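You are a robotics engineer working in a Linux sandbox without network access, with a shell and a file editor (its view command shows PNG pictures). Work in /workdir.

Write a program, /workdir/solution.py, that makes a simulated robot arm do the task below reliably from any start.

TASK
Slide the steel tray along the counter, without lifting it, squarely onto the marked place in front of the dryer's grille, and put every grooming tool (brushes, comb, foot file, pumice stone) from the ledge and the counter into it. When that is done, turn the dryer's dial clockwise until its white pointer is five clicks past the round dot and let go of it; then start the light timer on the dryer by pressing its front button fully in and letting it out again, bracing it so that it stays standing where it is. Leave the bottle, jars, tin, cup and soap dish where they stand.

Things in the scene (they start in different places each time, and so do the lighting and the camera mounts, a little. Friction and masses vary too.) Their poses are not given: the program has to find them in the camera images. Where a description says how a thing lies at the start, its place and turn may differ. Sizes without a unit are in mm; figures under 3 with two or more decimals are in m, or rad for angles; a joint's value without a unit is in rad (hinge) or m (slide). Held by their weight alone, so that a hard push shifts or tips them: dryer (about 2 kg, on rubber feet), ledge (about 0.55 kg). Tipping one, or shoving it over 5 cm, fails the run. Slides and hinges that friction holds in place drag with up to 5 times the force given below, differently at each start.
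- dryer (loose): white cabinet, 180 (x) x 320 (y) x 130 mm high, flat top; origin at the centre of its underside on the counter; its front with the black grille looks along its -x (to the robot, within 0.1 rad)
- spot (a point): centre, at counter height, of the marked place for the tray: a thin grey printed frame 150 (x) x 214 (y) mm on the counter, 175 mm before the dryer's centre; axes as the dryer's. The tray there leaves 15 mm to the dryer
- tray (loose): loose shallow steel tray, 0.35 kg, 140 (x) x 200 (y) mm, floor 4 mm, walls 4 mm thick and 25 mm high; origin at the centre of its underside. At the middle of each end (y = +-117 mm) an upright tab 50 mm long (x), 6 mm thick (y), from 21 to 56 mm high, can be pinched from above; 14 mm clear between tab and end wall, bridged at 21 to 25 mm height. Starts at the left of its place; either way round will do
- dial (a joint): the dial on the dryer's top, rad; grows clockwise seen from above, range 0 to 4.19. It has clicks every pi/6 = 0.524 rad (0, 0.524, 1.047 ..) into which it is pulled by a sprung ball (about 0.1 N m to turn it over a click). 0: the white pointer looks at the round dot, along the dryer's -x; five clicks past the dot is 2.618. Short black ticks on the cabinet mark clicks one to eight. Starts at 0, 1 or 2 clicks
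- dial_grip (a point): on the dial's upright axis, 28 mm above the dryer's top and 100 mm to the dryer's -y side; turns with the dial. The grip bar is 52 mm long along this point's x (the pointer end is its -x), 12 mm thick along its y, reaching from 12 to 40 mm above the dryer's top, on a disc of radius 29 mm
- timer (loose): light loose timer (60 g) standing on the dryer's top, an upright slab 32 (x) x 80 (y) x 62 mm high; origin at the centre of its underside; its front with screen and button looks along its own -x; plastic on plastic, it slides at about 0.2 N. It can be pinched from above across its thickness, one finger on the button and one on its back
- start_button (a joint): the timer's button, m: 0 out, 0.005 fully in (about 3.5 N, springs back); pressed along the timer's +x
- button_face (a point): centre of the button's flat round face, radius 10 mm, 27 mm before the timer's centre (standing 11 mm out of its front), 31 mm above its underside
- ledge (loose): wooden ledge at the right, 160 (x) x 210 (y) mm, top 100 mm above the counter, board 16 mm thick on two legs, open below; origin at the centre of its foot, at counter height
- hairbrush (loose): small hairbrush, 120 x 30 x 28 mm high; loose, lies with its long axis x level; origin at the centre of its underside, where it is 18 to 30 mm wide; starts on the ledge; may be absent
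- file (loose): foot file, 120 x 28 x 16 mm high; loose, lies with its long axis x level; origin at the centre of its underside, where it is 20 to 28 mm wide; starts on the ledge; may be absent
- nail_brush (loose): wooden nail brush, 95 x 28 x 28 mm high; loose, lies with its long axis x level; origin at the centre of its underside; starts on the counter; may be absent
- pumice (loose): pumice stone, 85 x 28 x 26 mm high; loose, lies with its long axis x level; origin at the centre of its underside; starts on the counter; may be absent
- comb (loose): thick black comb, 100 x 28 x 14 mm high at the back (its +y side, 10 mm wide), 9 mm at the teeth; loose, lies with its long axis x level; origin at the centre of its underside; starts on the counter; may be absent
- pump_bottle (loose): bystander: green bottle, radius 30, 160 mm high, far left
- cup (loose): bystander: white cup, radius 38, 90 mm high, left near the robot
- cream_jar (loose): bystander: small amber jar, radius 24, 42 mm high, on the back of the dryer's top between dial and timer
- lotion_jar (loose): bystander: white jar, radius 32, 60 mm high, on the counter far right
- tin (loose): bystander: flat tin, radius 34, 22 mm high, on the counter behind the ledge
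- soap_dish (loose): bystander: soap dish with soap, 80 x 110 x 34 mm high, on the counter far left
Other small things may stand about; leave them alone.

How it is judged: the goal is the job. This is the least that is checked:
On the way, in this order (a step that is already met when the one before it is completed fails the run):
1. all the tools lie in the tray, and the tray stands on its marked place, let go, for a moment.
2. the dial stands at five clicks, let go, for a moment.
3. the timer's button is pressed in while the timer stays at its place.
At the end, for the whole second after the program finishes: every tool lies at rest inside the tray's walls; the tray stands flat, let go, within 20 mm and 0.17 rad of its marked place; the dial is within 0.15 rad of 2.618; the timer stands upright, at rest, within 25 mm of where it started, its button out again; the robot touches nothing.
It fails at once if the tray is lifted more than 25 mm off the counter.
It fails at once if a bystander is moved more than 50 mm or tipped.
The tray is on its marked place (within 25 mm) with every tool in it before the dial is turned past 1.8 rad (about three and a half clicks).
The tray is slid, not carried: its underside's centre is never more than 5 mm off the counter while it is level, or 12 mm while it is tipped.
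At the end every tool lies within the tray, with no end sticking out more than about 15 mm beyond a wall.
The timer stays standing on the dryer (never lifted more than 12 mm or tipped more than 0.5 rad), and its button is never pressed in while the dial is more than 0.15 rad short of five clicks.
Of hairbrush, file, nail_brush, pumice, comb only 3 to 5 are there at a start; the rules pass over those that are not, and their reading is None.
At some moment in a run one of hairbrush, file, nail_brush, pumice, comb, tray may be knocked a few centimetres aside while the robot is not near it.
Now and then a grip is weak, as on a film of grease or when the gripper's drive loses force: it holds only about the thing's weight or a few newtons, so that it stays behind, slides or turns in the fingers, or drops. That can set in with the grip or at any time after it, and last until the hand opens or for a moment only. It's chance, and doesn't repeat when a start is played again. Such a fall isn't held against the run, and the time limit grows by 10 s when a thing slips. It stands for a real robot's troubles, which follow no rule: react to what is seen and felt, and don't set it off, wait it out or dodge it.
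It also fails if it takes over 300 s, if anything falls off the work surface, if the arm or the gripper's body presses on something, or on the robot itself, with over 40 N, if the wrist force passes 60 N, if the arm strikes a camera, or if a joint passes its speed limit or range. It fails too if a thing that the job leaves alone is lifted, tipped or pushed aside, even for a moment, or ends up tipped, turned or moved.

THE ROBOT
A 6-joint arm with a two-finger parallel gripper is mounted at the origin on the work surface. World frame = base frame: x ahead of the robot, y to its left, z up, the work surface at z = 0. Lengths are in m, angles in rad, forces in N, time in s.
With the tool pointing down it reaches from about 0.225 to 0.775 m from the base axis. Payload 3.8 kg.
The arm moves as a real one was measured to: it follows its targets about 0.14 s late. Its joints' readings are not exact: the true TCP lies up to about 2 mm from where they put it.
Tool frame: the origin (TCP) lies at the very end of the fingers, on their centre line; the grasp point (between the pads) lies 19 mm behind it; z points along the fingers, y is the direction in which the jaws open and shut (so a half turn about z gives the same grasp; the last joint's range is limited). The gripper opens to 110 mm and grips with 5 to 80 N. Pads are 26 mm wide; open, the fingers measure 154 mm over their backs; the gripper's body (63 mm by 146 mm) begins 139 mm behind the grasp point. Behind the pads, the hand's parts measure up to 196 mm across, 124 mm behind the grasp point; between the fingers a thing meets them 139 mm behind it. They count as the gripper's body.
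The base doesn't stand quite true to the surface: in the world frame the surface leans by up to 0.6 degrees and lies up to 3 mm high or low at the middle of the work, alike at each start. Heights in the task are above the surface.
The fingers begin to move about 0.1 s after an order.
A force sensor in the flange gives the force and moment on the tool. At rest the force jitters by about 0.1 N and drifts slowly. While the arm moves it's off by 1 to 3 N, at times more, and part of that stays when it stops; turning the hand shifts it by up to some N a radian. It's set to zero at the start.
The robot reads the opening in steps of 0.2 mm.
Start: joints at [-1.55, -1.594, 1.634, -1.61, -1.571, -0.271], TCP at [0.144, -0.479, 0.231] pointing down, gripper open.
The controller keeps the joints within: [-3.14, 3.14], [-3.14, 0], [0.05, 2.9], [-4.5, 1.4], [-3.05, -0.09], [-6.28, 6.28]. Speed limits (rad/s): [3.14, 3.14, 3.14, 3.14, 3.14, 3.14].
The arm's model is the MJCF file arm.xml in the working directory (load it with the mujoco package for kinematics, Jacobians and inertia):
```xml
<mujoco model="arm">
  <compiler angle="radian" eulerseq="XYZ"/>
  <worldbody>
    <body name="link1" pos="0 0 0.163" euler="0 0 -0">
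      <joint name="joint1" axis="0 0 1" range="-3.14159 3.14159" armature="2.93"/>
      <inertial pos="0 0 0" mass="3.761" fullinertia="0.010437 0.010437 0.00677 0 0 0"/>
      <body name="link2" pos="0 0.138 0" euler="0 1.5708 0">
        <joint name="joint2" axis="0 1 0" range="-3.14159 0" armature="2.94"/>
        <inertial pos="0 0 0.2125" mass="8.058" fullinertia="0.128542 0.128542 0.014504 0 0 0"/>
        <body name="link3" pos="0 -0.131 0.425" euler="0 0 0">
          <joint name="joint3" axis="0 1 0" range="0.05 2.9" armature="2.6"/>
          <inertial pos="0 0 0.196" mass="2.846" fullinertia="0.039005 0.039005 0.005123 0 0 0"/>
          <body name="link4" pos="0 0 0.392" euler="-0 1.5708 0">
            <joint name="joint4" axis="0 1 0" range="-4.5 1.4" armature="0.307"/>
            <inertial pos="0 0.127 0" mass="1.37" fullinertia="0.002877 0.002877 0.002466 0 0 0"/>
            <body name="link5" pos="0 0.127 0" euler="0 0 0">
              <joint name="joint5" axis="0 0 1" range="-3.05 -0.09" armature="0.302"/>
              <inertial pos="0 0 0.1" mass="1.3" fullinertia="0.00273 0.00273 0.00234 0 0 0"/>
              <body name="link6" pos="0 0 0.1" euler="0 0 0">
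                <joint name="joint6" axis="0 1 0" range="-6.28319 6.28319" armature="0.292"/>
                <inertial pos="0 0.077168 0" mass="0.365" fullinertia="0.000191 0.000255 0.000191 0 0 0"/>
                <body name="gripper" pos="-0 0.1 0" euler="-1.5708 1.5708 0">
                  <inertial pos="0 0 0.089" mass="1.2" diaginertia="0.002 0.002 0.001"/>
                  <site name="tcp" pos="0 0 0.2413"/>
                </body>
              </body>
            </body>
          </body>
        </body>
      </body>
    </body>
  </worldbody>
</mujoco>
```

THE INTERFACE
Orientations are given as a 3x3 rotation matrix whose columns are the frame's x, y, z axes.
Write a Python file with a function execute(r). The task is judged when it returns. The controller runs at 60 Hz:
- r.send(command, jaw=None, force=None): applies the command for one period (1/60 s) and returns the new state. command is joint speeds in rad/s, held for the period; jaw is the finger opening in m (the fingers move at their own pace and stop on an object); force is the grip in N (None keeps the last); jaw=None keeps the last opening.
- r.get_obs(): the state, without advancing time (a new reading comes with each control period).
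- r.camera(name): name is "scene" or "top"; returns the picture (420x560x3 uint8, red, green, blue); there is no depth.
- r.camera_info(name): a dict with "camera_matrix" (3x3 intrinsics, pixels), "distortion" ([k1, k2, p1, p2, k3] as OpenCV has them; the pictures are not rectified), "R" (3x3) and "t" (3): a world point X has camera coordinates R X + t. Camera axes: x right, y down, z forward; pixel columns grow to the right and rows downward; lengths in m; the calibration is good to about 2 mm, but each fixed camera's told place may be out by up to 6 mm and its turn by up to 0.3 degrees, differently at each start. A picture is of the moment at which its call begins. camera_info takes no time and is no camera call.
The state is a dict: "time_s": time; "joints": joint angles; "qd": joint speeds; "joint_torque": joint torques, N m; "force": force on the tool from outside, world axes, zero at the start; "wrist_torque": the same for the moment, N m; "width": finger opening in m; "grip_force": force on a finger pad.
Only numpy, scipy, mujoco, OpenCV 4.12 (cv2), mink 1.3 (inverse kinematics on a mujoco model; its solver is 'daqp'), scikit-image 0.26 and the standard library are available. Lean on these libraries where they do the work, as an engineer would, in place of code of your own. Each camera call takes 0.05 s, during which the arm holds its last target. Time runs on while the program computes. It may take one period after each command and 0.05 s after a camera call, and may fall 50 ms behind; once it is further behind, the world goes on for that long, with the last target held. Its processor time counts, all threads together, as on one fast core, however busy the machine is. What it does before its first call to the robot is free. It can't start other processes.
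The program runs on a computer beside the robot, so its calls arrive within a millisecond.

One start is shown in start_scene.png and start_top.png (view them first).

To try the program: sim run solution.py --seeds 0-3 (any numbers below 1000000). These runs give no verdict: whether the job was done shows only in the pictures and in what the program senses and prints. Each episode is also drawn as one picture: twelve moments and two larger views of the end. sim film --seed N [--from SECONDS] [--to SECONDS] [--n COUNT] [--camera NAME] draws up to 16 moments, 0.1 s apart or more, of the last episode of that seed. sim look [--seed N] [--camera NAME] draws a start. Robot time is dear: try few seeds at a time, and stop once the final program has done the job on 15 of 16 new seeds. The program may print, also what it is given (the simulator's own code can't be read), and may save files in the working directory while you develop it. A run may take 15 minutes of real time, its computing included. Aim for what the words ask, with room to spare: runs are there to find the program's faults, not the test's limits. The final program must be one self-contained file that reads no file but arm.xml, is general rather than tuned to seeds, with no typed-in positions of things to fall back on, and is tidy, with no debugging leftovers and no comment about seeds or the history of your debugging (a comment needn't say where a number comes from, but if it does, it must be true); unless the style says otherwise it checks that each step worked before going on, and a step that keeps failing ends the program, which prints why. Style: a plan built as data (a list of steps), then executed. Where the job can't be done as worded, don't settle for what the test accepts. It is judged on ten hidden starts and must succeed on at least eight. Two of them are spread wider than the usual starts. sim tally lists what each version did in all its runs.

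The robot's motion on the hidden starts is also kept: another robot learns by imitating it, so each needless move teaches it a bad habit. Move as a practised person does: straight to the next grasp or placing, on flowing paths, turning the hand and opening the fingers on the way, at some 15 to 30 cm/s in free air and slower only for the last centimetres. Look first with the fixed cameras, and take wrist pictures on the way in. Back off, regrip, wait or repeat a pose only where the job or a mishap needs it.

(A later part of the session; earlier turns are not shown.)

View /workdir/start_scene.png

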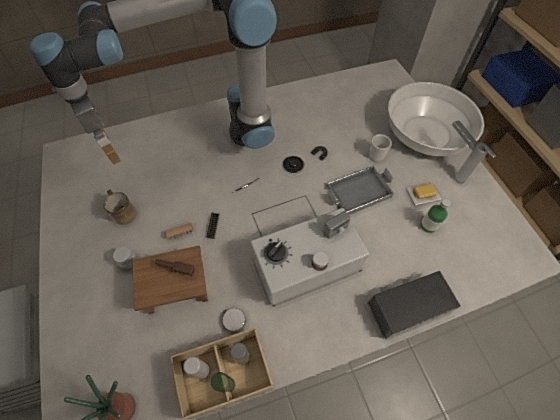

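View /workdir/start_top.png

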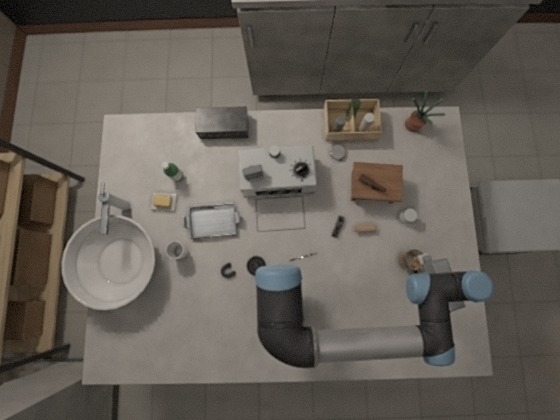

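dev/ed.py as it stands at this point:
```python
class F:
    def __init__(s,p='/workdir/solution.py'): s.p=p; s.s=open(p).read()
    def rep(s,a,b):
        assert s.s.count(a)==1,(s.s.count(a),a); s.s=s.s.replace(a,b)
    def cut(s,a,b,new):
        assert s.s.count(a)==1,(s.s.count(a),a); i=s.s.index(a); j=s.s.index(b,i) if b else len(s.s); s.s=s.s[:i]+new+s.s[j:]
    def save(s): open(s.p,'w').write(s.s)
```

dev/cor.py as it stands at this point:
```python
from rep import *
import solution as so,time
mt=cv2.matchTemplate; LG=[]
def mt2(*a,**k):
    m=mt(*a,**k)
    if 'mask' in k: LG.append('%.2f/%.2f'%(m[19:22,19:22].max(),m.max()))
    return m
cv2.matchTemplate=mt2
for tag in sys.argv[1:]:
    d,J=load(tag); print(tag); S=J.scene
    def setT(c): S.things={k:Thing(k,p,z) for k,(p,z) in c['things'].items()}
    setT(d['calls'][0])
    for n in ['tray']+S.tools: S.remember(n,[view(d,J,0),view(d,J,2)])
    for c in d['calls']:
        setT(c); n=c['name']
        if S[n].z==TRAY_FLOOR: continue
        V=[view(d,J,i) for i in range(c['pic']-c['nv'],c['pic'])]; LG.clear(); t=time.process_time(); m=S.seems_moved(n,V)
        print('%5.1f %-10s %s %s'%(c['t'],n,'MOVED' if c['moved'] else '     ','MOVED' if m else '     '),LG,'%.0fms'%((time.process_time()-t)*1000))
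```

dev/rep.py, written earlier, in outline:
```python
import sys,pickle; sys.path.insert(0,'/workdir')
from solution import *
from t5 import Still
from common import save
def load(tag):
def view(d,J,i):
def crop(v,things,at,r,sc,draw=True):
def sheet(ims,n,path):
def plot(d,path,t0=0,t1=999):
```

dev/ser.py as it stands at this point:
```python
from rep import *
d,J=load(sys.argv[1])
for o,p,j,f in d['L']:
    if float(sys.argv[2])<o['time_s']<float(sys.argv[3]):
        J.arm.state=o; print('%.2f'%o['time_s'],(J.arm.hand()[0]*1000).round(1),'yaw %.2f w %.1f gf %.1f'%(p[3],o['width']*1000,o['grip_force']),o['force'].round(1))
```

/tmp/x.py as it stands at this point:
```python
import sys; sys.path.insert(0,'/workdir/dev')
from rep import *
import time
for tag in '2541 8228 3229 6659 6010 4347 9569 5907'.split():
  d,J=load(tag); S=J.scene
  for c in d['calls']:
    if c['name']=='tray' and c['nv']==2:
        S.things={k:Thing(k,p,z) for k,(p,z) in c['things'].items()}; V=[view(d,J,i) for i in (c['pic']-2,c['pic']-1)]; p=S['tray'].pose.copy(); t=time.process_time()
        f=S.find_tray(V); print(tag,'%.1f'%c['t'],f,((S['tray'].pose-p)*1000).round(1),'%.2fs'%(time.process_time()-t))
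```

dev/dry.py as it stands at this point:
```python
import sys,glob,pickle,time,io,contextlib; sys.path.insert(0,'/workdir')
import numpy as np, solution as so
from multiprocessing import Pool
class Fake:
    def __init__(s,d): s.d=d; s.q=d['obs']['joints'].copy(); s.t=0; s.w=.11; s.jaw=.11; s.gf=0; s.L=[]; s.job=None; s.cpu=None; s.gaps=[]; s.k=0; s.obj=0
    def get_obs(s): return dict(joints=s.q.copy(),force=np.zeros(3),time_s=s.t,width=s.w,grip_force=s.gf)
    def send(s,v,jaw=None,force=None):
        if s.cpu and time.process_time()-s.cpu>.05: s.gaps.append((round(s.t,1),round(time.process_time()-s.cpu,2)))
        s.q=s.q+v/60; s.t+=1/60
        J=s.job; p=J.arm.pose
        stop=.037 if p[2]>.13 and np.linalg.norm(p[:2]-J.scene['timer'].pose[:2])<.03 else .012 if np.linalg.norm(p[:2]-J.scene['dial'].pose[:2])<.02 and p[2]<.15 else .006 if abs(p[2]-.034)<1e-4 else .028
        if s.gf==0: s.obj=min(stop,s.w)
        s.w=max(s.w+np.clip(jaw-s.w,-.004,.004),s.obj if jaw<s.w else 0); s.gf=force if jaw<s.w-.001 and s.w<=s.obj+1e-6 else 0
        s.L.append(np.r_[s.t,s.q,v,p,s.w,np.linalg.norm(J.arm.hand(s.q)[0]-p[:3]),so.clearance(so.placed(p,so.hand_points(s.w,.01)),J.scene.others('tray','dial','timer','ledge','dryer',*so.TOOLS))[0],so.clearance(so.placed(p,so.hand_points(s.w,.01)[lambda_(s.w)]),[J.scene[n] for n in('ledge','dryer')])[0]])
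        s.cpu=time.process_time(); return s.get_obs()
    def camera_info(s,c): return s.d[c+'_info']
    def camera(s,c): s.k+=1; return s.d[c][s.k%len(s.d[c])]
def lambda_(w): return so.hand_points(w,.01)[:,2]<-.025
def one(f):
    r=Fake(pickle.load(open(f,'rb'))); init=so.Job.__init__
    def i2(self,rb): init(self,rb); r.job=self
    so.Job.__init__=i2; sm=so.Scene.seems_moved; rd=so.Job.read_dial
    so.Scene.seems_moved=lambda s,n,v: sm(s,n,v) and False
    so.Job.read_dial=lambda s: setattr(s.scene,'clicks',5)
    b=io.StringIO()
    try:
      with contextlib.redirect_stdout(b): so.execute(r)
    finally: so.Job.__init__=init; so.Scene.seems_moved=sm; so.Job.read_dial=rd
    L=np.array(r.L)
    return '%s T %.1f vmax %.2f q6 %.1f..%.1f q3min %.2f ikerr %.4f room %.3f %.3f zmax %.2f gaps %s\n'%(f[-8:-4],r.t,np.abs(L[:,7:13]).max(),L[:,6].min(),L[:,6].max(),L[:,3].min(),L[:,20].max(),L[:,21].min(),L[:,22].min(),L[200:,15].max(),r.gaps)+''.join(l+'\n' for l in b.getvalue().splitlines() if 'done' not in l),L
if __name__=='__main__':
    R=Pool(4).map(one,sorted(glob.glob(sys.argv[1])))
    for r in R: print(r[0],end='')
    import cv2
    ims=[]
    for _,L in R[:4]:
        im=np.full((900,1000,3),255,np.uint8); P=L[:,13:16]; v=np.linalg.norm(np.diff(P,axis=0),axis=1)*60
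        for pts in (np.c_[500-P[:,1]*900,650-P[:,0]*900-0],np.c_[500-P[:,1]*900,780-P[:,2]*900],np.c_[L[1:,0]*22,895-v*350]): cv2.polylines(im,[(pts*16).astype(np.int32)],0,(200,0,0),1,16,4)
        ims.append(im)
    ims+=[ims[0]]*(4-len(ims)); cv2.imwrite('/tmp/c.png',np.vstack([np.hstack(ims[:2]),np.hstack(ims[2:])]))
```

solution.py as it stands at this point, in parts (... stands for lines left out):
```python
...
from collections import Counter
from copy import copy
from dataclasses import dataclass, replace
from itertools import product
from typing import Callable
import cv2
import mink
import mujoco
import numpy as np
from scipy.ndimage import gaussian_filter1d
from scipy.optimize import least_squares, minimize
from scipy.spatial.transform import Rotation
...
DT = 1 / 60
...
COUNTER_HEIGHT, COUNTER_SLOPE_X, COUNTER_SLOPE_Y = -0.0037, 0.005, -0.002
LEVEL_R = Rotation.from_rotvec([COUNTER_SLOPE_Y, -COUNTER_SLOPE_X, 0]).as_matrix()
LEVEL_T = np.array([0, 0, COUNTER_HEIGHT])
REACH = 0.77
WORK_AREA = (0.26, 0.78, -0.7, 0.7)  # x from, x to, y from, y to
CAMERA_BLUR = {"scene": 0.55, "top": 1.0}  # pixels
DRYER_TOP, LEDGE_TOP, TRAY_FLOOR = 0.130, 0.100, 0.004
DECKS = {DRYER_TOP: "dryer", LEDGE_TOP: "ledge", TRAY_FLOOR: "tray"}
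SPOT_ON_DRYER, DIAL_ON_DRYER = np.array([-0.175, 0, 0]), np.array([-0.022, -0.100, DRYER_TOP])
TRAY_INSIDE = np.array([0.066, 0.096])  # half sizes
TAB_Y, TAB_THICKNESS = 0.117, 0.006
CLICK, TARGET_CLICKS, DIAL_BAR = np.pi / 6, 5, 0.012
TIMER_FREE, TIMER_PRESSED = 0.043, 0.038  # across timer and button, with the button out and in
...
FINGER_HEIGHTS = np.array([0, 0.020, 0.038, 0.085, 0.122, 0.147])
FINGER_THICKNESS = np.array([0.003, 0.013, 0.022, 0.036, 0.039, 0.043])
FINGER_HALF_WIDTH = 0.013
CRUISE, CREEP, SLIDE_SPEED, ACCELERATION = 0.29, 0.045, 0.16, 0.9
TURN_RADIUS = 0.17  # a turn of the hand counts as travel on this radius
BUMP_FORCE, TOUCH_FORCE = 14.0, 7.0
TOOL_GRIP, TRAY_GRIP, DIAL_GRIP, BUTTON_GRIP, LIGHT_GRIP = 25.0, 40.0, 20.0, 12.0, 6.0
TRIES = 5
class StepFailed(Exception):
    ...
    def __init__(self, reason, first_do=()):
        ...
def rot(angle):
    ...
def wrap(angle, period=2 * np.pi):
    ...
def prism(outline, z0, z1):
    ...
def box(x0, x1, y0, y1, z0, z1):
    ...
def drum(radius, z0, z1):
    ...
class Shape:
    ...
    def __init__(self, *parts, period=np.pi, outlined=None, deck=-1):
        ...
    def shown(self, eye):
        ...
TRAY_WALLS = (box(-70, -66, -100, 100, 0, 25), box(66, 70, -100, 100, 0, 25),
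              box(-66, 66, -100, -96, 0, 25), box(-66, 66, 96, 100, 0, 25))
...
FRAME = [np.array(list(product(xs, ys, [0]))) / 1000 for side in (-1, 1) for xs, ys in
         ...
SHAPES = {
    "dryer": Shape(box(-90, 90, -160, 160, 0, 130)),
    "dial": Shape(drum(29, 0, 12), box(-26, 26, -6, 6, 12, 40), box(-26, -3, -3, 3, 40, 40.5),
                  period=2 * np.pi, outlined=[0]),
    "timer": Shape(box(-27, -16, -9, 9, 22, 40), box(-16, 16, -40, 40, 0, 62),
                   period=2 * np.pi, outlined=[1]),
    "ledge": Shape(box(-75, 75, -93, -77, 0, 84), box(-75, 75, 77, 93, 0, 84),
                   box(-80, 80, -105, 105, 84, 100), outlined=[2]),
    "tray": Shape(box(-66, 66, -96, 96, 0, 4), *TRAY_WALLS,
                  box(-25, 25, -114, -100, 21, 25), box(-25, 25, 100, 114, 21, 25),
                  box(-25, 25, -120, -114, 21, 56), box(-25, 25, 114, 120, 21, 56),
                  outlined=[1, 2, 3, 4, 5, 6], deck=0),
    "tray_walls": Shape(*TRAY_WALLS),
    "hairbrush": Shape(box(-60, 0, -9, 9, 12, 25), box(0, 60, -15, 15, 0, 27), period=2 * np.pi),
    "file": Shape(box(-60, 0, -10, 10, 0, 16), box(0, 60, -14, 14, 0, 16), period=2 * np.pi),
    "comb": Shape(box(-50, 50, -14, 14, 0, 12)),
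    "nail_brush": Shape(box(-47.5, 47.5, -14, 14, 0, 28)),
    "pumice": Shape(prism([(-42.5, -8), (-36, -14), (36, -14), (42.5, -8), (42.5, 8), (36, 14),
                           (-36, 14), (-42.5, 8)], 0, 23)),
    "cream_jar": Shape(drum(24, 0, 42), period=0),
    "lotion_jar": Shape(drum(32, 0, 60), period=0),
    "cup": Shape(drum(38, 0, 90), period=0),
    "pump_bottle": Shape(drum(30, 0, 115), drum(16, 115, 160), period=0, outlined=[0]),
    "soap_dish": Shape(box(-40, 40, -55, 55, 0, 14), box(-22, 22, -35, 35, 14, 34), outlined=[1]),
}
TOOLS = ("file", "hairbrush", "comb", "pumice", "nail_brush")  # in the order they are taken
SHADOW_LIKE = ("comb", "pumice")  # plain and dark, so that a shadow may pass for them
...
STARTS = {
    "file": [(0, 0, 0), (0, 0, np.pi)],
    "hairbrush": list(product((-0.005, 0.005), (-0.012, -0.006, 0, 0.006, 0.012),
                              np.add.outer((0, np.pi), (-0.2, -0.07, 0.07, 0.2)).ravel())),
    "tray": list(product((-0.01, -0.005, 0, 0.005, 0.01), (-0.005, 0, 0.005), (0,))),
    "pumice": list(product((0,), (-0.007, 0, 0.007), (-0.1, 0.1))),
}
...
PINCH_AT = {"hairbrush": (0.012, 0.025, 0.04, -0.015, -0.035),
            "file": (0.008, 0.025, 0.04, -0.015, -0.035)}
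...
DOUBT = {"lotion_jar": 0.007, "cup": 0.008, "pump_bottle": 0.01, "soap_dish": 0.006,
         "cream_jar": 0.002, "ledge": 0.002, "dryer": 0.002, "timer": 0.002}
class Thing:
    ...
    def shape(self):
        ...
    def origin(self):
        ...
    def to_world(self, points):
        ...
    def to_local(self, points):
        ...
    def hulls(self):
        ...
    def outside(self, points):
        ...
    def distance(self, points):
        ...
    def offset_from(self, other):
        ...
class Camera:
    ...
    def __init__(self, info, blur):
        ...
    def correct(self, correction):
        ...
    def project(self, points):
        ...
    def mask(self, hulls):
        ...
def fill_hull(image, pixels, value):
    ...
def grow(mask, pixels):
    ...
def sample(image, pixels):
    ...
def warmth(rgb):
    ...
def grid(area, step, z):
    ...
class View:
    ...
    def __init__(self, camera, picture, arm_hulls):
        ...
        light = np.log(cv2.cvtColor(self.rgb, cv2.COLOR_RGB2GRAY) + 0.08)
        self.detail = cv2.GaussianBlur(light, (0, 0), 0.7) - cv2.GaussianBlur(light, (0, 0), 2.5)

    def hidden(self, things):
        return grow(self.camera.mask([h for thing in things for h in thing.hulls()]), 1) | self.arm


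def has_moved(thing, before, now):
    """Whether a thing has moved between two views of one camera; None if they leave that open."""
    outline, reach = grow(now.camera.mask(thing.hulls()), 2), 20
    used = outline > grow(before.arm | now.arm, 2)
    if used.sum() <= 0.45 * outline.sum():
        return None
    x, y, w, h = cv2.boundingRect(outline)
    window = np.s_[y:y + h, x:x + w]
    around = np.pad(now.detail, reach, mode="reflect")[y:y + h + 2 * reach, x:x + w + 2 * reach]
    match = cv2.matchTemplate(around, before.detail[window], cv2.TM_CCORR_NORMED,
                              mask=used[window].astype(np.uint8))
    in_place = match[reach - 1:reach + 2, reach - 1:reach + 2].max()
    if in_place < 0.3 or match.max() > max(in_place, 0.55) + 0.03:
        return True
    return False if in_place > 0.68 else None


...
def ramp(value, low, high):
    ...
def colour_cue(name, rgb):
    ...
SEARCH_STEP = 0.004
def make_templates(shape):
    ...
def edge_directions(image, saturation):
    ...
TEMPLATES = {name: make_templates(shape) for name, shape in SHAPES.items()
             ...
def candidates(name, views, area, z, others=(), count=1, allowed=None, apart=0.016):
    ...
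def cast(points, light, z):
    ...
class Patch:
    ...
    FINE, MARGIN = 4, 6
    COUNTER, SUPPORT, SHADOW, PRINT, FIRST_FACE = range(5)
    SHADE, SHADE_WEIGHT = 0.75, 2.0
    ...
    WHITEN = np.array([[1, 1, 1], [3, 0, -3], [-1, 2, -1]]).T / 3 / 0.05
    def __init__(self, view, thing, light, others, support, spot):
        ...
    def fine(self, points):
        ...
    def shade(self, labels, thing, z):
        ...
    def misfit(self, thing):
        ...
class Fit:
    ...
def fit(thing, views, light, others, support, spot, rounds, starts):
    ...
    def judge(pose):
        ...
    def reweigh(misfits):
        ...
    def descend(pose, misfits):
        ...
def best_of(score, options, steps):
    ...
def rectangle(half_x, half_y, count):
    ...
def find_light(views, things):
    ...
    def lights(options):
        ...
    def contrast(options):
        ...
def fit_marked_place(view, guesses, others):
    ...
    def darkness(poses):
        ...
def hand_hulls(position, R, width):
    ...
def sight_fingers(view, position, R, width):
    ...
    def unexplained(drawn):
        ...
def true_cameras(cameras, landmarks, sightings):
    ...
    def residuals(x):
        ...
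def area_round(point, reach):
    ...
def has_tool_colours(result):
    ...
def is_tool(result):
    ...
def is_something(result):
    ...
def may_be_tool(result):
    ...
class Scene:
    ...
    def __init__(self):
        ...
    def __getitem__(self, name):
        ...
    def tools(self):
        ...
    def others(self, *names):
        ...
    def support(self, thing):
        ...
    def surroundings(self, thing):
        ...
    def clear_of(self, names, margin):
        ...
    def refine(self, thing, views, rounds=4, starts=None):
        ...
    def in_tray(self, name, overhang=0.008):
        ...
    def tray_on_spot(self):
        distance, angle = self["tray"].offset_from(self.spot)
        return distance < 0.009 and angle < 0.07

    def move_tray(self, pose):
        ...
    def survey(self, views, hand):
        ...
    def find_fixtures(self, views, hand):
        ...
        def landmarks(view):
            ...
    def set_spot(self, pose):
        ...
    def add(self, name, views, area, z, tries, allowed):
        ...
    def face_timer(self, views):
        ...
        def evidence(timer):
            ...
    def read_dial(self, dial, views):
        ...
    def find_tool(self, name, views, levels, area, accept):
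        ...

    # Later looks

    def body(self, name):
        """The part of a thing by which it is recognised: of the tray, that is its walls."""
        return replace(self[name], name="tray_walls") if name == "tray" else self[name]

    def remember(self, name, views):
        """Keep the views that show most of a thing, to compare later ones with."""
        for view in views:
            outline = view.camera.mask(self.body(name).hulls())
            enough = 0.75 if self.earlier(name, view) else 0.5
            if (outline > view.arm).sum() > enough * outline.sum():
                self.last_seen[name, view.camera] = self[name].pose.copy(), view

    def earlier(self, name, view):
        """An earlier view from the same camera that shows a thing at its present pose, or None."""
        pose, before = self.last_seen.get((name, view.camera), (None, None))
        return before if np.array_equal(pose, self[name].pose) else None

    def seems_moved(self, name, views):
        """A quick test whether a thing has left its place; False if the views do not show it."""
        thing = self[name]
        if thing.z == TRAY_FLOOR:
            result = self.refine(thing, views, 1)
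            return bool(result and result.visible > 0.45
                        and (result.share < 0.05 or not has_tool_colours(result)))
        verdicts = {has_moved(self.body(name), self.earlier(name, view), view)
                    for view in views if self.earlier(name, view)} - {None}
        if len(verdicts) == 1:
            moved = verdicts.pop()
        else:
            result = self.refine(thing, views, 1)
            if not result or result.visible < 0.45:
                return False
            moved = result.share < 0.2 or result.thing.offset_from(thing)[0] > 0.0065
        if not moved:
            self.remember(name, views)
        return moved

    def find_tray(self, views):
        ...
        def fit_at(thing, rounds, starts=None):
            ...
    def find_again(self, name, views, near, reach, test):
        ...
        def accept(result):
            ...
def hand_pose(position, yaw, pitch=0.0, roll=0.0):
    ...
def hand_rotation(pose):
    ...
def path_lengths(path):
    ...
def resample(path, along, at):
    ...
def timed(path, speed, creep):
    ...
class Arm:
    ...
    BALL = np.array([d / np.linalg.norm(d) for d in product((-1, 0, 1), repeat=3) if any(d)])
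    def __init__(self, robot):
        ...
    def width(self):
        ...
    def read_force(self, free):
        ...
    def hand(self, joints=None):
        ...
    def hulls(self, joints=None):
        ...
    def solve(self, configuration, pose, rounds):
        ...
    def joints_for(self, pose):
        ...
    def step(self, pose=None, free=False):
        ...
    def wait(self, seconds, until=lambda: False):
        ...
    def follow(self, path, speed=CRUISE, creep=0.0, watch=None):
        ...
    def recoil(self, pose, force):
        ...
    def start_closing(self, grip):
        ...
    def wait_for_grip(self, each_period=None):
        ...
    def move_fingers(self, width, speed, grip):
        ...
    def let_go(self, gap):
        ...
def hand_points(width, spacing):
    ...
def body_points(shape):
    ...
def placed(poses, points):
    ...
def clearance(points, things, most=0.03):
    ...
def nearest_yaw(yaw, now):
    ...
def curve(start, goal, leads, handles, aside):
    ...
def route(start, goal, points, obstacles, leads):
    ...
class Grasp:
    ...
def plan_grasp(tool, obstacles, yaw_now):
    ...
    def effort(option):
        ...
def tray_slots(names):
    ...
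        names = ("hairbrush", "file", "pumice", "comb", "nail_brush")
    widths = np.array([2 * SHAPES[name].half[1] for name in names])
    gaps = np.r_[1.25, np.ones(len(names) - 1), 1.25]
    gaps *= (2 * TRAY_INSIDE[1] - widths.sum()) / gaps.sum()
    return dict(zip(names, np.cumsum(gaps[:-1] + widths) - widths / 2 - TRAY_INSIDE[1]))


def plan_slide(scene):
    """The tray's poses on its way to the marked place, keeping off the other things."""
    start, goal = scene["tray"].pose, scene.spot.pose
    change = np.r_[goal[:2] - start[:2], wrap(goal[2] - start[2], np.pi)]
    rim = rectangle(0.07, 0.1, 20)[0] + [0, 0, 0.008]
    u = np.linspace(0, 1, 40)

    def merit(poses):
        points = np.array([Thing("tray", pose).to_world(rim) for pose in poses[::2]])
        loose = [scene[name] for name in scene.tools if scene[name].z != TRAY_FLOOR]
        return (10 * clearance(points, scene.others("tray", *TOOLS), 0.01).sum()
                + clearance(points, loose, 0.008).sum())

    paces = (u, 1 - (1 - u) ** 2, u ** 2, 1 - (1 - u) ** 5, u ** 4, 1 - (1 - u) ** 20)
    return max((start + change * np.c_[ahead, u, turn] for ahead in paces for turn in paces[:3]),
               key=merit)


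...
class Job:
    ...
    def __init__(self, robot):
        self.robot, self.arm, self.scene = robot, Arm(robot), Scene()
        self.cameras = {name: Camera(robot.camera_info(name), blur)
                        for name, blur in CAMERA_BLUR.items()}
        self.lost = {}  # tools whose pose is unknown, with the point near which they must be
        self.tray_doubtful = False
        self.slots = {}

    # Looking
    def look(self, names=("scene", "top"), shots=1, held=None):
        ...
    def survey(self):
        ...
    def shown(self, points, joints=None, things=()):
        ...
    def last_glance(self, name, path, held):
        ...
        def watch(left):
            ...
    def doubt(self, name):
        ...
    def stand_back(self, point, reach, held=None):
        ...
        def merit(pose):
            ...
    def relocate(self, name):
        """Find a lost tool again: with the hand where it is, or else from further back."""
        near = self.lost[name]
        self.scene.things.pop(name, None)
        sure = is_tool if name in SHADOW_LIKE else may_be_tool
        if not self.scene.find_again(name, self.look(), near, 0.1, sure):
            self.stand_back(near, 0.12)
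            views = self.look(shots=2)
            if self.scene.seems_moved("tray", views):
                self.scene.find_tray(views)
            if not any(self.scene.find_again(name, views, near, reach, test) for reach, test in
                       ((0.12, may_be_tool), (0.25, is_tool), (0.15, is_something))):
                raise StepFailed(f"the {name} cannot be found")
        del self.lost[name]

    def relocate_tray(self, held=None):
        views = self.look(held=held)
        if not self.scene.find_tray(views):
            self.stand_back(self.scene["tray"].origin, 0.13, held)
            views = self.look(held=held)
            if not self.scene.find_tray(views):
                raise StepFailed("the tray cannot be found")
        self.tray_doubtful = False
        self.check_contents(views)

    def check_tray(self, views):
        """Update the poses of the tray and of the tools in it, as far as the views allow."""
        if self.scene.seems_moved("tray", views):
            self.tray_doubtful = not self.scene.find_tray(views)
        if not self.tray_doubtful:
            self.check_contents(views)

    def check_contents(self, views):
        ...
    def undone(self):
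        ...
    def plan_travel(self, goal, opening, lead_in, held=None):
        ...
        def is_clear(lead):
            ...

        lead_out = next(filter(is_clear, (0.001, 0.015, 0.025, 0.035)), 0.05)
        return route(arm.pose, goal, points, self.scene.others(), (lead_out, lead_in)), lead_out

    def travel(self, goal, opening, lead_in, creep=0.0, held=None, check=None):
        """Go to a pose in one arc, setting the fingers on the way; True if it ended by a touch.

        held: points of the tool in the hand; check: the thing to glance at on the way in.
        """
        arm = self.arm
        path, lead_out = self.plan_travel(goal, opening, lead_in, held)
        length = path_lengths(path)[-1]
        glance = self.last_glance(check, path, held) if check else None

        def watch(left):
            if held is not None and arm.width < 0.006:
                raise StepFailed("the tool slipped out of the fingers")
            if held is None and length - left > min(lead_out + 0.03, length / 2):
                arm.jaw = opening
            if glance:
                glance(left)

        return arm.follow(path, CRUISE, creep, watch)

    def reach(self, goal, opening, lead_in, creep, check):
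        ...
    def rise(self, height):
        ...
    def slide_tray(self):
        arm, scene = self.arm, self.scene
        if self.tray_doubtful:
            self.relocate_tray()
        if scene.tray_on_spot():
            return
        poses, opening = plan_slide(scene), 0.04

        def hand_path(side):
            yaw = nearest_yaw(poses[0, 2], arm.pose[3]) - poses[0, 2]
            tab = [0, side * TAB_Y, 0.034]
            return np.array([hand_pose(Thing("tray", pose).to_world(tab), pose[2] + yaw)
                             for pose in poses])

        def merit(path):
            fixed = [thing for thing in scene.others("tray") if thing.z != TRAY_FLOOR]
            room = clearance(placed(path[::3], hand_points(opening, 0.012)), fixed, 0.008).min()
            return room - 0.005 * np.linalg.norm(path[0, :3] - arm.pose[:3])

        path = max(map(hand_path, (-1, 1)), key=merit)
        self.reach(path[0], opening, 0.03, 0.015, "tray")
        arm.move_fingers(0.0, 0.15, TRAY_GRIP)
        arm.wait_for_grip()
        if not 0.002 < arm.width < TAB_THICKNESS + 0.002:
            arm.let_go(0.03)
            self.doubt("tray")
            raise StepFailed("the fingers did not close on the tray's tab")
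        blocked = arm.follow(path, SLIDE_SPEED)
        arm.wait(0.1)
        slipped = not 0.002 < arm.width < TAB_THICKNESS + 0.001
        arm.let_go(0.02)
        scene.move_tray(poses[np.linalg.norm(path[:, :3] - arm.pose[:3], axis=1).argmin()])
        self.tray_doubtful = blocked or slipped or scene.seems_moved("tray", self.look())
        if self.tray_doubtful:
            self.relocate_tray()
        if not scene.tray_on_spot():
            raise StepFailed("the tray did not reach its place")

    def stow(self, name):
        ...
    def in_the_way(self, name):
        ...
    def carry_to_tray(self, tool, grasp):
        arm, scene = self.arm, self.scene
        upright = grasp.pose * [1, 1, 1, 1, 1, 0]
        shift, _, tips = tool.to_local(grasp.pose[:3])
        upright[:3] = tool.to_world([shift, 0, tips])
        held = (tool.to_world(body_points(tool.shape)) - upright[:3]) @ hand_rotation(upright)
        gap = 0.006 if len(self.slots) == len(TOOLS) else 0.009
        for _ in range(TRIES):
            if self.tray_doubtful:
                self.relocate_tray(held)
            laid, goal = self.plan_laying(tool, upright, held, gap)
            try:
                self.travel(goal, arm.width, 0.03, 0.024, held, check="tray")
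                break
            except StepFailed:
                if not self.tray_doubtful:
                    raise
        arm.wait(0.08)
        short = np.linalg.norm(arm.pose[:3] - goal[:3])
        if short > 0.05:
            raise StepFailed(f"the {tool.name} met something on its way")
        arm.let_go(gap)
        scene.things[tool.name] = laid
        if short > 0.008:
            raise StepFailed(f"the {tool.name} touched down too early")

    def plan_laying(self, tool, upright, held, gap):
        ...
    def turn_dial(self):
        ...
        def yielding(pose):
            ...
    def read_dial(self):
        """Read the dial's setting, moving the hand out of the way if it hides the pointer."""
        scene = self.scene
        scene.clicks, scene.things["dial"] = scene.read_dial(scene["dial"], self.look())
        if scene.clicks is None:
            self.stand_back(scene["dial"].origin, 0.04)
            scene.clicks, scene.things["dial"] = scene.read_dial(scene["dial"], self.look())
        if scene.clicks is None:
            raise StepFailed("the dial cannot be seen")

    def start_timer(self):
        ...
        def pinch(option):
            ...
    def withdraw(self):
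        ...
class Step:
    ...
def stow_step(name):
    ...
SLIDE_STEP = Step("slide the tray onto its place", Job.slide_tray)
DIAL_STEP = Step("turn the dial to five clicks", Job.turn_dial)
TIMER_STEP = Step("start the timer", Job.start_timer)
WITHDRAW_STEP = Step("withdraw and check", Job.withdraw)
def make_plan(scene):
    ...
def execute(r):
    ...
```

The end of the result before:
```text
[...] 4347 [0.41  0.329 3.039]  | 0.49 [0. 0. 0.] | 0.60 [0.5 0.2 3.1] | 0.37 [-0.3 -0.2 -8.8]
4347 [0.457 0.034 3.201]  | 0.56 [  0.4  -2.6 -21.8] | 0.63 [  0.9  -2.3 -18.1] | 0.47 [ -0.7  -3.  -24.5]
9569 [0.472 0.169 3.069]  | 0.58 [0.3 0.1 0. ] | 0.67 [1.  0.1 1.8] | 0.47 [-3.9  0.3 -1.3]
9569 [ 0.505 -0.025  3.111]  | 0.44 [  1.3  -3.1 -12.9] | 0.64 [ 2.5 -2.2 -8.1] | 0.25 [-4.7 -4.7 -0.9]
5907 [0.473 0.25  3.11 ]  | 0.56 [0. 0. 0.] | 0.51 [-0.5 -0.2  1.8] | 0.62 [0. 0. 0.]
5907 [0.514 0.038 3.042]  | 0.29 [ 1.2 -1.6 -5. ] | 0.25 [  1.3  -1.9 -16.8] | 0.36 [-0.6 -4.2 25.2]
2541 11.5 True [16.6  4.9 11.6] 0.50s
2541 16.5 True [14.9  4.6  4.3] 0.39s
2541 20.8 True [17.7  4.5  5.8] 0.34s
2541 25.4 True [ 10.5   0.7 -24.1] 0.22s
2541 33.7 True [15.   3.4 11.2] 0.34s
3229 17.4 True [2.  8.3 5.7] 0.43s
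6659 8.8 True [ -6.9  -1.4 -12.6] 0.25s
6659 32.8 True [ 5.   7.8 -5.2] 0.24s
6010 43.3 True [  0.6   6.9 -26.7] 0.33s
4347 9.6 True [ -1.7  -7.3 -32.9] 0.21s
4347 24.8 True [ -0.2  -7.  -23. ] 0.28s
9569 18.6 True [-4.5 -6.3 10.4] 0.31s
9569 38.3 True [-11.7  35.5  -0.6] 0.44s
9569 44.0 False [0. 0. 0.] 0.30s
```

```bash
cd /workdir/dev && cat > e5.py <<'E'
from ed import F
f=F()
R=f.rep
f.cut('''def has_moved(''','''    outline, reach''','''def likeness(thing, before, now):
    """How well a thing's picture matches an earlier one from the same camera, up to 1.

    0 if it matches better at another place; None if the arm hides too much of it.
    """
''')
R('''    if in_place < 0.3 or match.max() > max(in_place, 0.55) + 0.03:
        return True
    return False if in_place > 0.68 else None
''','''    return 0.0 if match.max() > max(in_place, 0.5) + 0.03 else in_place
''')
f.cut('''        verdicts = {''','''            result = self.refine(thing, views, 1)
            if not result or''','''        matches = [likeness(self.body(name), self.earlier(name, view), view)
                   for view in views if self.earlier(name, view)]
        matches = [match for match in matches if match is not None]
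        if matches and (name == "tray" or not 0.3 < np.mean(matches) < 0.68):
            moved = np.mean(matches) < 0.6
        else:
''')
R("result.share < 0.2 or result.thing.offset_from(thing)[0] > 0.0065","result.share < 0.16 or result.thing.offset_from(thing)[0] > 0.0065")
R('''        held: points of the tool in the hand; check: the thing to glance at on the way in.
        """
        arm = self.arm
        path, lead_out = self.plan_travel(goal, opening, lead_in, held)
''','''        goal: one pose, or several to be passed in turn at the arc's end; held: points of the tool
        in the hand; check: the thing to glance at on the way in.
        """
        arm, goal = self.arm, np.atleast_2d(goal)
        path, lead_out = self.plan_travel(goal[0], opening, lead_in, held)
        path = np.vstack([path, goal[1:]])
''')
R('''            laid, goal = self.plan_laying(tool, upright, held, gap)
            try:
                self.travel(goal, arm.width, 0.03, 0.024, held, check="tray")
''','''            laid, goal = self.plan_laying(tool, upright, held, gap)
            descent = plan_descent(laid, goal)
            try:
                self.travel(descent, arm.width, 0.006, path_lengths(descent)[-1], held, "tray")
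''')
R("short = np.linalg.norm(arm.pose[:3] - goal[:3])","short = np.linalg.norm(arm.pose[:3] - descent[-1, :3])")
R('''def plan_slide(scene):''','''def plan_descent(laid, goal):
    """The hand's poses from above the tray's rim down to a goal, at which the tool is laid.

    A tool that only just fits goes in head first and is then drawn clear of the other wall.
    """
    if TRAY_INSIDE[0] - laid.shape.half[0] > 0.012:
        return np.array([goal + [0, 0, 0.024, 0, 0, 0], goal])
    grip, facing = laid.to_local(goal[:3]), np.cos(laid.pose[2] - goal[3])
    # Towards the head, up, and tilt (head down).
    stages = np.array([(-0.004, 0.030, 0.14), (-0.004, 0.023, 0.14), (0.003, 0.016, 0.14),
                       (0.003, 0.011, 0.11), (0.001, 0.0, 0.0)])
    stages = resample(stages, np.arange(len(stages)), np.linspace(0, len(stages) - 1, 25))
    stages[1:-1] = gaussian_filter1d(stages, 1.2, axis=0, mode="nearest")[1:-1]
    return np.array([
        hand_pose(laid.to_world(Rotation.from_rotvec([0, tilt, 0]).apply(grip) + [ahead, 0, up]),
                  goal[3], goal[4] + facing * tilt) for ahead, up, tilt in stages])


def plan_slide(scene):''')
f.save()
E
python e5.py; cd ..; export OPENBLAS_NUM_THREADS=1 OMP_NUM_THREADS=1; python dev/cor.py 2541 8228 3229 6659 6010 4347 9569 5907 | grep -E 'MOVED|^[0-9]{4}'; python dev/dry.py 'data/g00[0-3].pkl'; cat > /tmp/y.py <<'E'
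import sys; sys.path.insert(0,'/workdir/dev')
from rep import *
import time
d,J=load('6659'); S=J.scene
for c in d['calls']:
    if c['name']=='comb' and c['moved']:
        S.things={k:Thing(k,p,z) for k,(p,z) in c['things'].items()}; V=[view(d,J,i) for i in (c['pic']-2,c['pic']-1)]; p=S['comb'].pose.copy(); t=time.process_time()
        def test(r): print('  ',r.thing.z,((r.thing.pose-p)*1000).round(0),'%.2f %d %.2f'%(r.share,r.gain,r.visible),has_tool_colours(r)); return may_be_tool(r)
        print(c['t'],S.find_again('comb',V,S['comb'].origin,.07,test),time.process_time()-t)
E
python /tmp/y.py
```

```text
2541
 11.5 tray             MOVED ['0.46/0.46', '0.43/0.55'] 5ms
 13.4 tray             MOVED ['0.48/0.48'] 3ms
 16.5 tray             MOVED ['0.41/0.44', '0.45/0.54'] 4ms
 17.9 tray             MOVED ['0.44/0.44'] 2ms
 20.8 tray             MOVED ['0.40/0.44', '0.42/0.50'] 5ms
 22.0 tray             MOVED ['0.43/0.43'] 2ms
 25.4 tray             MOVED ['0.40/0.51'] 2ms
 33.7 tray             MOVED ['0.35/0.44', '0.39/0.46'] 5ms
8228
3229
  9.7 tray       MOVED MOVED [] 16ms
 31.7 pumice     MOVED MOVED ['0.31/0.70'] 2ms
6659
6010
 34.5 tray             MOVED ['0.51/0.51'] 3ms
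4347
9569
 15.7 hairbrush  MOVED       ['0.92/0.92'] 3ms
 38.3 tray       MOVED MOVED ['0.24/0.43', '0.18/0.62'] 5ms
5907
g000 T 35.9 vmax 1.63 q6 -1.7..2.2 q3min 1.15 ikerr 0.0000 room 0.010 0.003 zmax 0.26 gaps [(5.5, 0.07), (7.8, 0.06), (12.5, 0.06), (17.1, 0.06), (22.5, 0.07), (27.3, 0.08), (34.0, 0.06)]
g001 T 40.1 vmax 1.30 q6 -1.3..2.3 q3min 1.19 ikerr 0.0000 room 0.030 0.019 zmax 0.23 gaps [(6.3, 0.08), (8.4, 0.06), (8.5, 0.07), (14.0, 0.08), (18.8, 0.09), (23.4, 0.1), (27.8, 0.12), (32.2, 0.09), (38.3, 0.07)]
g002 T 32.1 vmax 1.30 q6 -1.9..2.4 q3min 1.18 ikerr 0.0000 room 0.005 0.030 zmax 0.23 gaps [(5.5, 0.05), (7.5, 0.06), (7.7, 0.05), (13.4, 0.05), (19.4, 0.06), (30.4, 0.05)]
g003 T 42.9 vmax 1.30 q6 -1.8..2.3 q3min 1.31 ikerr 0.0000 room 0.013 0.020 zmax 0.23 gaps [(6.2, 0.05), (7.8, 0.05), (13.0, 0.08), (13.2, 0.07), (18.7, 0.06), (24.7, 0.07), (30.3, 0.11), (35.0, 0.08), (41.2, 0.05)]
28.175 False 0.1044740649999999
   0.004 [    9.   -21. -3024.] 0.09 26 0.62 True
32.75 False 0.07658995599999985
41.2583 False 0.09809044600000005
```

```bash
cd /workdir && export OPENBLAS_NUM_THREADS=1 OMP_NUM_THREADS=1; python dev/rep.py 3229 | head -4; python dev/ser.py 3229 19.3 20.2 | awk 'NR%3==0'
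```

View /tmp/d.png

```text
5.8 tray       nv1       None
9.7 tray       nv2 MOVED share 0.13 gain 256 vis 0.60 d [ 3.8 -0.8 13.4]
11.4 file       nv1       None
12.2 tray       nv2       None
19.34 [540.2 -31.7  40.1] yaw 3.19 w 27.9 gf 25.0 [ 0.3 -1.4 -1.6]
19.39 [540.3 -31.7  36.9] yaw 3.19 w 27.9 gf 25.0 [-0.1 -0.9 -0.5]
19.44 [540.3 -31.6  34.2] yaw 3.19 w 27.9 gf 25.0 [ 0.5 -0.5  0.2]
19.49 [540.4 -31.6  31.7] yaw 3.19 w 27.9 gf 25.0 [ 0.9 -0.2  0.1]
19.54 [540.4 -31.6  29.4] yaw 3.19 w 27.9 gf 25.0 [ 0.7 -0.1 -0.1]
19.59 [540.5 -31.6  27.1] yaw 3.19 w 27.9 gf 25.0 [ 0.9 -0.5 -0.4]
19.64 [540.4 -31.6  24.8] yaw 3.19 w 27.5 gf 18.4 [ 0.7 -0.1 -0.1]
19.69 [540.4 -31.6  22.6] yaw 3.19 w 29.0 gf 6.4 [ 0.  -0.4 -0.4]
19.74 [540.4 -31.6  20.4] yaw 3.19 w 29.2 gf 5.5 [ 0.2 -0.5  0. ]
19.79 [540.4 -31.6  18.4] yaw 3.19 w 29.2 gf 5.4 [-0.1 -0.8  0.8]
19.84 [540.4 -31.6  16.9] yaw 3.19 w 29.2 gf 5.4 [ 0.9 -0.7  0.8]
19.89 [540.4 -31.6  16.1] yaw 3.19 w 29.2 gf 5.4 [ 0.9 -0.6  1.1]
19.94 [540.4 -31.6  15.6] yaw 3.19 w 29.2 gf 5.4 [ 0.2 -0.8  1.2]
19.99 [540.5 -31.6  15.4] yaw 3.19 w 30.7 gf 0.0 [ 0.3 -0.8  0.8]
20.04 [540.4 -31.6  15.3] yaw 3.19 w 33.7 gf 0.0 [ 0.6 -0.8  0.8]
20.09 [540.4 -31.6  15.3] yaw 3.19 w 34.7 gf 0.0 [ 0.4 -0.8  0.6]
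20.14 [540.4 -31.6  15.4] yaw 3.19 w 34.9 gf 0.0 [ 0.4 -1.1  0. ]
20.19 [540.3 -31.6  16.3] yaw 3.19 w 35.1 gf 0.0 [ 0.5 -0.6 -0.3]
```

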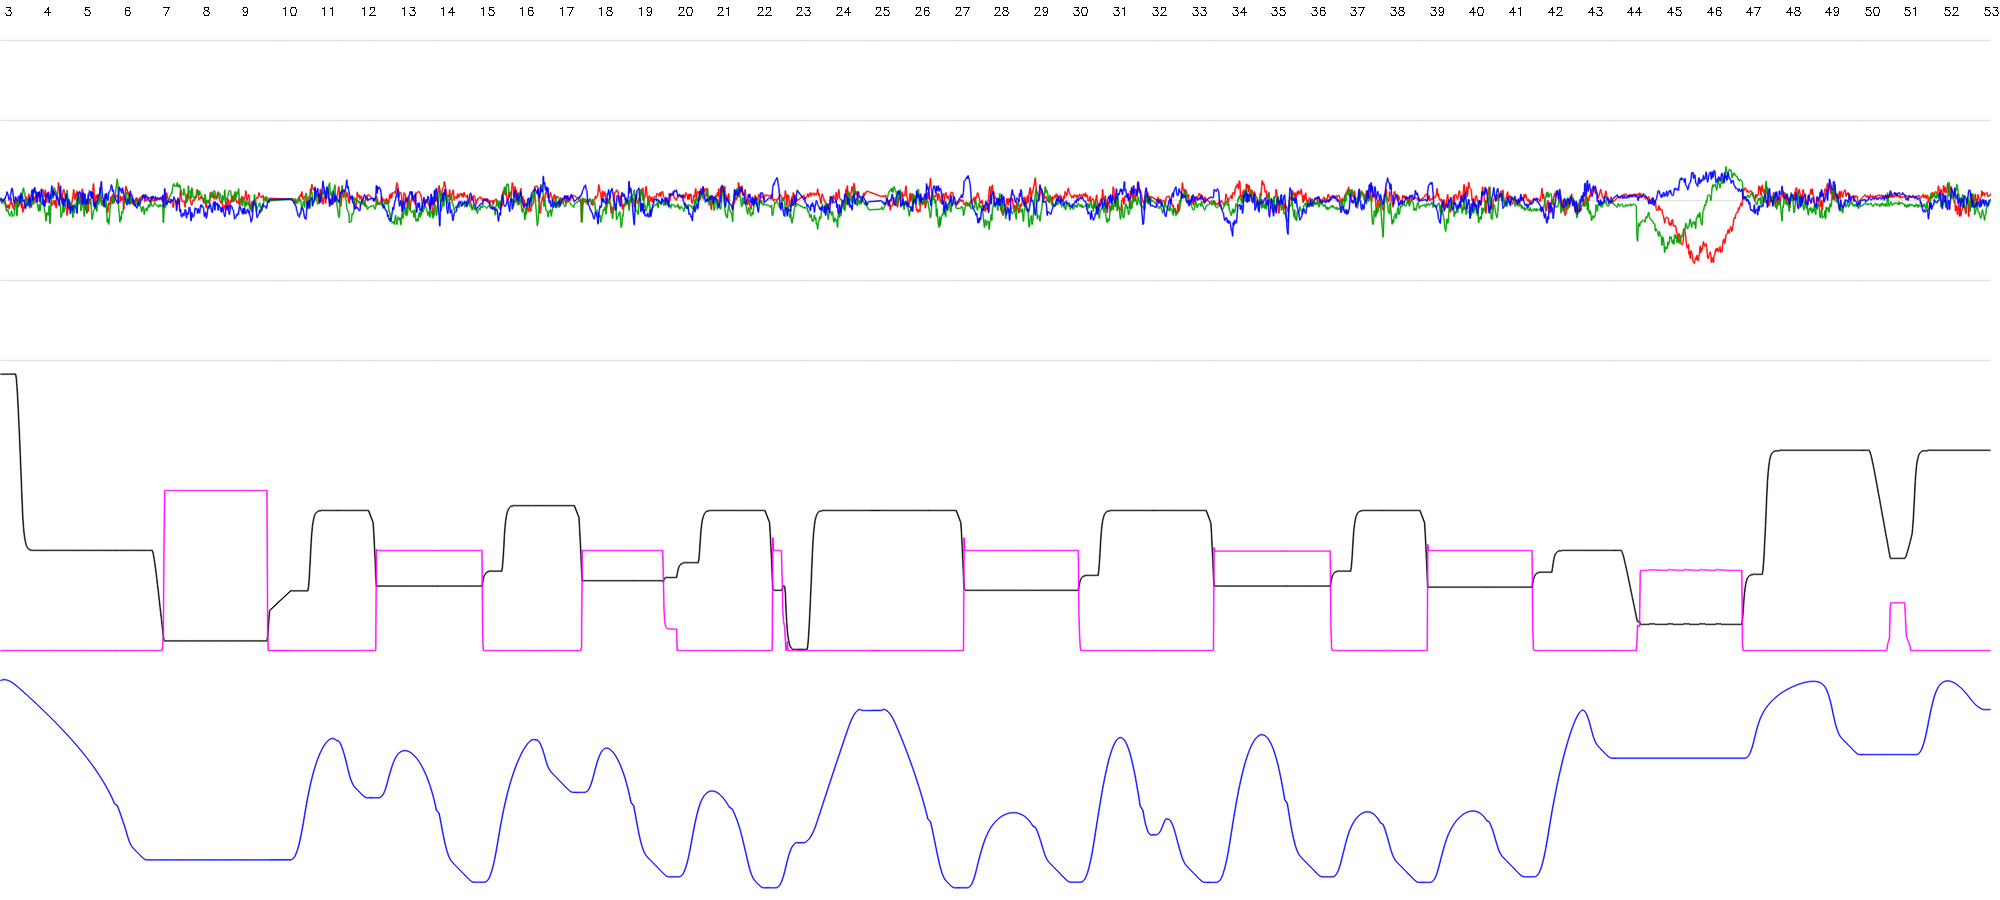

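```bash
cd /workdir/dev && cat > e6.py <<'E'
from ed import F
f=F()
R=f.rep
R('''        self.tray_doubtful = False
        self.slots = {}
''','''        self.tray_doubtful = False
        self.slide_unchecked = False  # until the tray has been seen in full after a slide
        self.slots = {}
''')
R('''        if self.scene.seems_moved("tray", views):
            self.tray_doubtful = not self.scene.find_tray(views)
        if not self''','''        scene = self.scene
        if scene.seems_moved("tray", views):
            self.tray_doubtful = not scene.find_tray(views)
        elif self.slide_unchecked and min(scene.in_sight("tray", view) for view in views) > 0.85:
            self.slide_unchecked = not scene.find_tray(views)
        if not self''')
f.cut('''    def remember(self''','''    def earlier(self''','''    def in_sight(self, name, view):
        """The share of a thing that the arm does not hide."""
        outline = view.camera.mask(self.body(name).hulls())
        return (outline > view.arm).sum() / max(outline.sum(), 1)

    def remember(self, name, views):
        """Keep the views that show most of a thing, to compare later ones with."""
        for view in views:
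            if self.in_sight(name, view) > (0.75 if self.earlier(name, view) else 0.5):
                self.last_seen[name, view.camera] = self[name].pose.copy(), view

''')
f.cut('''        blocked = arm.follow(path, SLIDE_SPEED)''','''        if not scene.tray_on_spot():
            raise''','''        states = []
        blocked = arm.follow(path, SLIDE_SPEED, watch=lambda _: states.append(arm.state))
        arm.wait(0.1)
        held = all(0.002 < state["width"] < TAB_THICKNESS and state["grip_force"] > TRAY_GRIP / 4
                   for state in states)
        arm.let_go(0.02)
        scene.move_tray(poses[np.linalg.norm(path[:, :3] - arm.pose[:3], axis=1).argmin()])
        self.slide_unchecked = True
        if blocked or not held:
            self.doubt("tray")
            self.relocate_tray()
        else:
            scene.remember("tray", self.look())
''')
R("return distance < 0.009 and angle < 0.07","return distance < 0.011 and angle < 0.08")
R("result.share < 0.16 or result.thing.offset_from(thing)[0] > 0.0065","result.share < 0.2 or result.thing.offset_from(thing)[0] > 0.0065")
f.save()
E
python e6.py; cd ..; export OPENBLAS_NUM_THREADS=1 OMP_NUM_THREADS=1; sed -i 's/so.Job.read_dial=lambda/ft=so.Scene.find_tray; so.Scene.find_tray=lambda s,v: True; so.Job.read_dial=lambda/' dev/dry.py; sed -i 's/else .006 if abs/else .004 if abs/' dev/dry.py; python dev/dry.py 'data/g00[0-3].pkl' && sim run dev/wrap.py --seeds 103-106
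```

```text
g000 T 35.9 vmax 1.63 q6 -1.7..2.2 q3min 1.15 ikerr 0.0000 room 0.010 0.003 zmax 0.26 gaps [(34.0, 0.06)]
g001 T 40.1 vmax 1.30 q6 -1.3..2.3 q3min 1.19 ikerr 0.0000 room 0.030 0.019 zmax 0.23 gaps [(27.8, 0.05), (32.2, 0.05)]
g002 T 32.1 vmax 1.30 q6 -1.9..2.4 q3min 1.18 ikerr 0.0000 room 0.005 0.030 zmax 0.23 gaps []
g003 T 42.9 vmax 1.30 q6 -1.8..2.3 q3min 1.31 ikerr 0.0000 room 0.013 0.020 zmax 0.23 gaps [(13.2, 0.07), (18.7, 0.06), (30.3, 0.07), (35.0, 0.07)]
seed 103: ran (42.77 s, 2.2 s of it while the program computed)
  peaks (forces smoothed over 0.04 s; joint_speed as a share of its limit): {'wrist_N': 7.01, 'joint_speed': 0.41}
  printed:
      7.9 s  done: slide the tray onto its place
     13.0 s  done: put the hairbrush in the tray
     19.6 s  done: put the comb in the tray
     25.9 s  done: put the pumice in the tray
     30.7 s  done: put the nail_brush in the tray
     36.0 s  done: turn the dial to five clicks
     39.4 s  done: start the timer
     41.2 s  done: withdraw and check
    log 6659
seed 104: ran (45.92 s, 2.72 s of it while the program computed)
  peaks (forces smoothed over 0.04 s; joint_speed as a share of its limit): {'wrist_N': 48.82, 'joint_speed': 0.51}
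  printed:
      7.3 s  done: slide the tray onto its place
     14.0 s  done: put the file in the tray
     20.2 s  done: put the hairbrush in the tray
     26.0 s  done: put the comb in the tray
     30.2 s  could not put the nail_brush in the tray: the fingers did not close on the nail_brush
     35.1 s  could not put the nail_brush in the tray: the hand met something on its way
     36.6 s  could not put the nail_brush in the tray: the hand met something on its way
     42.1 s  could not put the nail_brush in the tray: the nail_brush met something on its way
     43.8 s  could not put the nail_brush in the tray: the nail_brush cannot be found
    Giving up after 5 tries to put the nail_brush in the tray.
    log 4623
seed 105: ran (44.75 s, 4.1 s of it while the program computed)
  peaks (forces smoothed over 0.04 s; joint_speed as a share of its limit): {'wrist_N': 35.26, 'joint_speed': 0.29}
  printed:
      8.0 s  done: slide the tray onto its place
     13.5 s  done: put the file in the tray
     19.5 s  done: put the hairbrush in the tray
     23.0 s  could not put the pumice in the tray: the hand met something on its way
     27.9 s  could not put the pumice in the tray: the hand met something on its way
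     33.1 s  could not put the pumice in the tray: the hand met something on its way
     38.0 s  could not put the pumice in the tray: the hand met something on its way
     43.4 s  could not put the pumice in the tray: the hand met something on its way
    Giving up after 5 tries to put the pumice in the tray.
    log 3473
seed 106: ran (24.45 s, 3.5 s of it while the program computed)
  peaks (forces smoothed over 0.04 s; joint_speed as a share of its limit): {'wrist_N': 23.24, 'joint_speed': 0.3}
  printed:
      8.9 s  could not slide the tray onto its place: the tray did not reach its place
     13.7 s  could not slide the tray onto its place: the tray did not reach its place
     16.1 s  could not slide the tray onto its place: the tray did not reach its place
     19.5 s  could not slide the tray onto its place: the tray did not reach its place
     22.6 s  could not slide the tray onto its place: the tray did not reach its place
    Giving up after 5 tries to slide the tray onto its place.
    log 5460
seed 103 drawn, picture: /workdir/pics/film_35_103.png
seed 104 drawn, picture: /workdir/pics/film_35_104.png
seed 105 drawn, picture: /workdir/pics/film_35_105.png
seed 106 drawn, picture: /workdir/pics/film_35_106.png
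4 run
```

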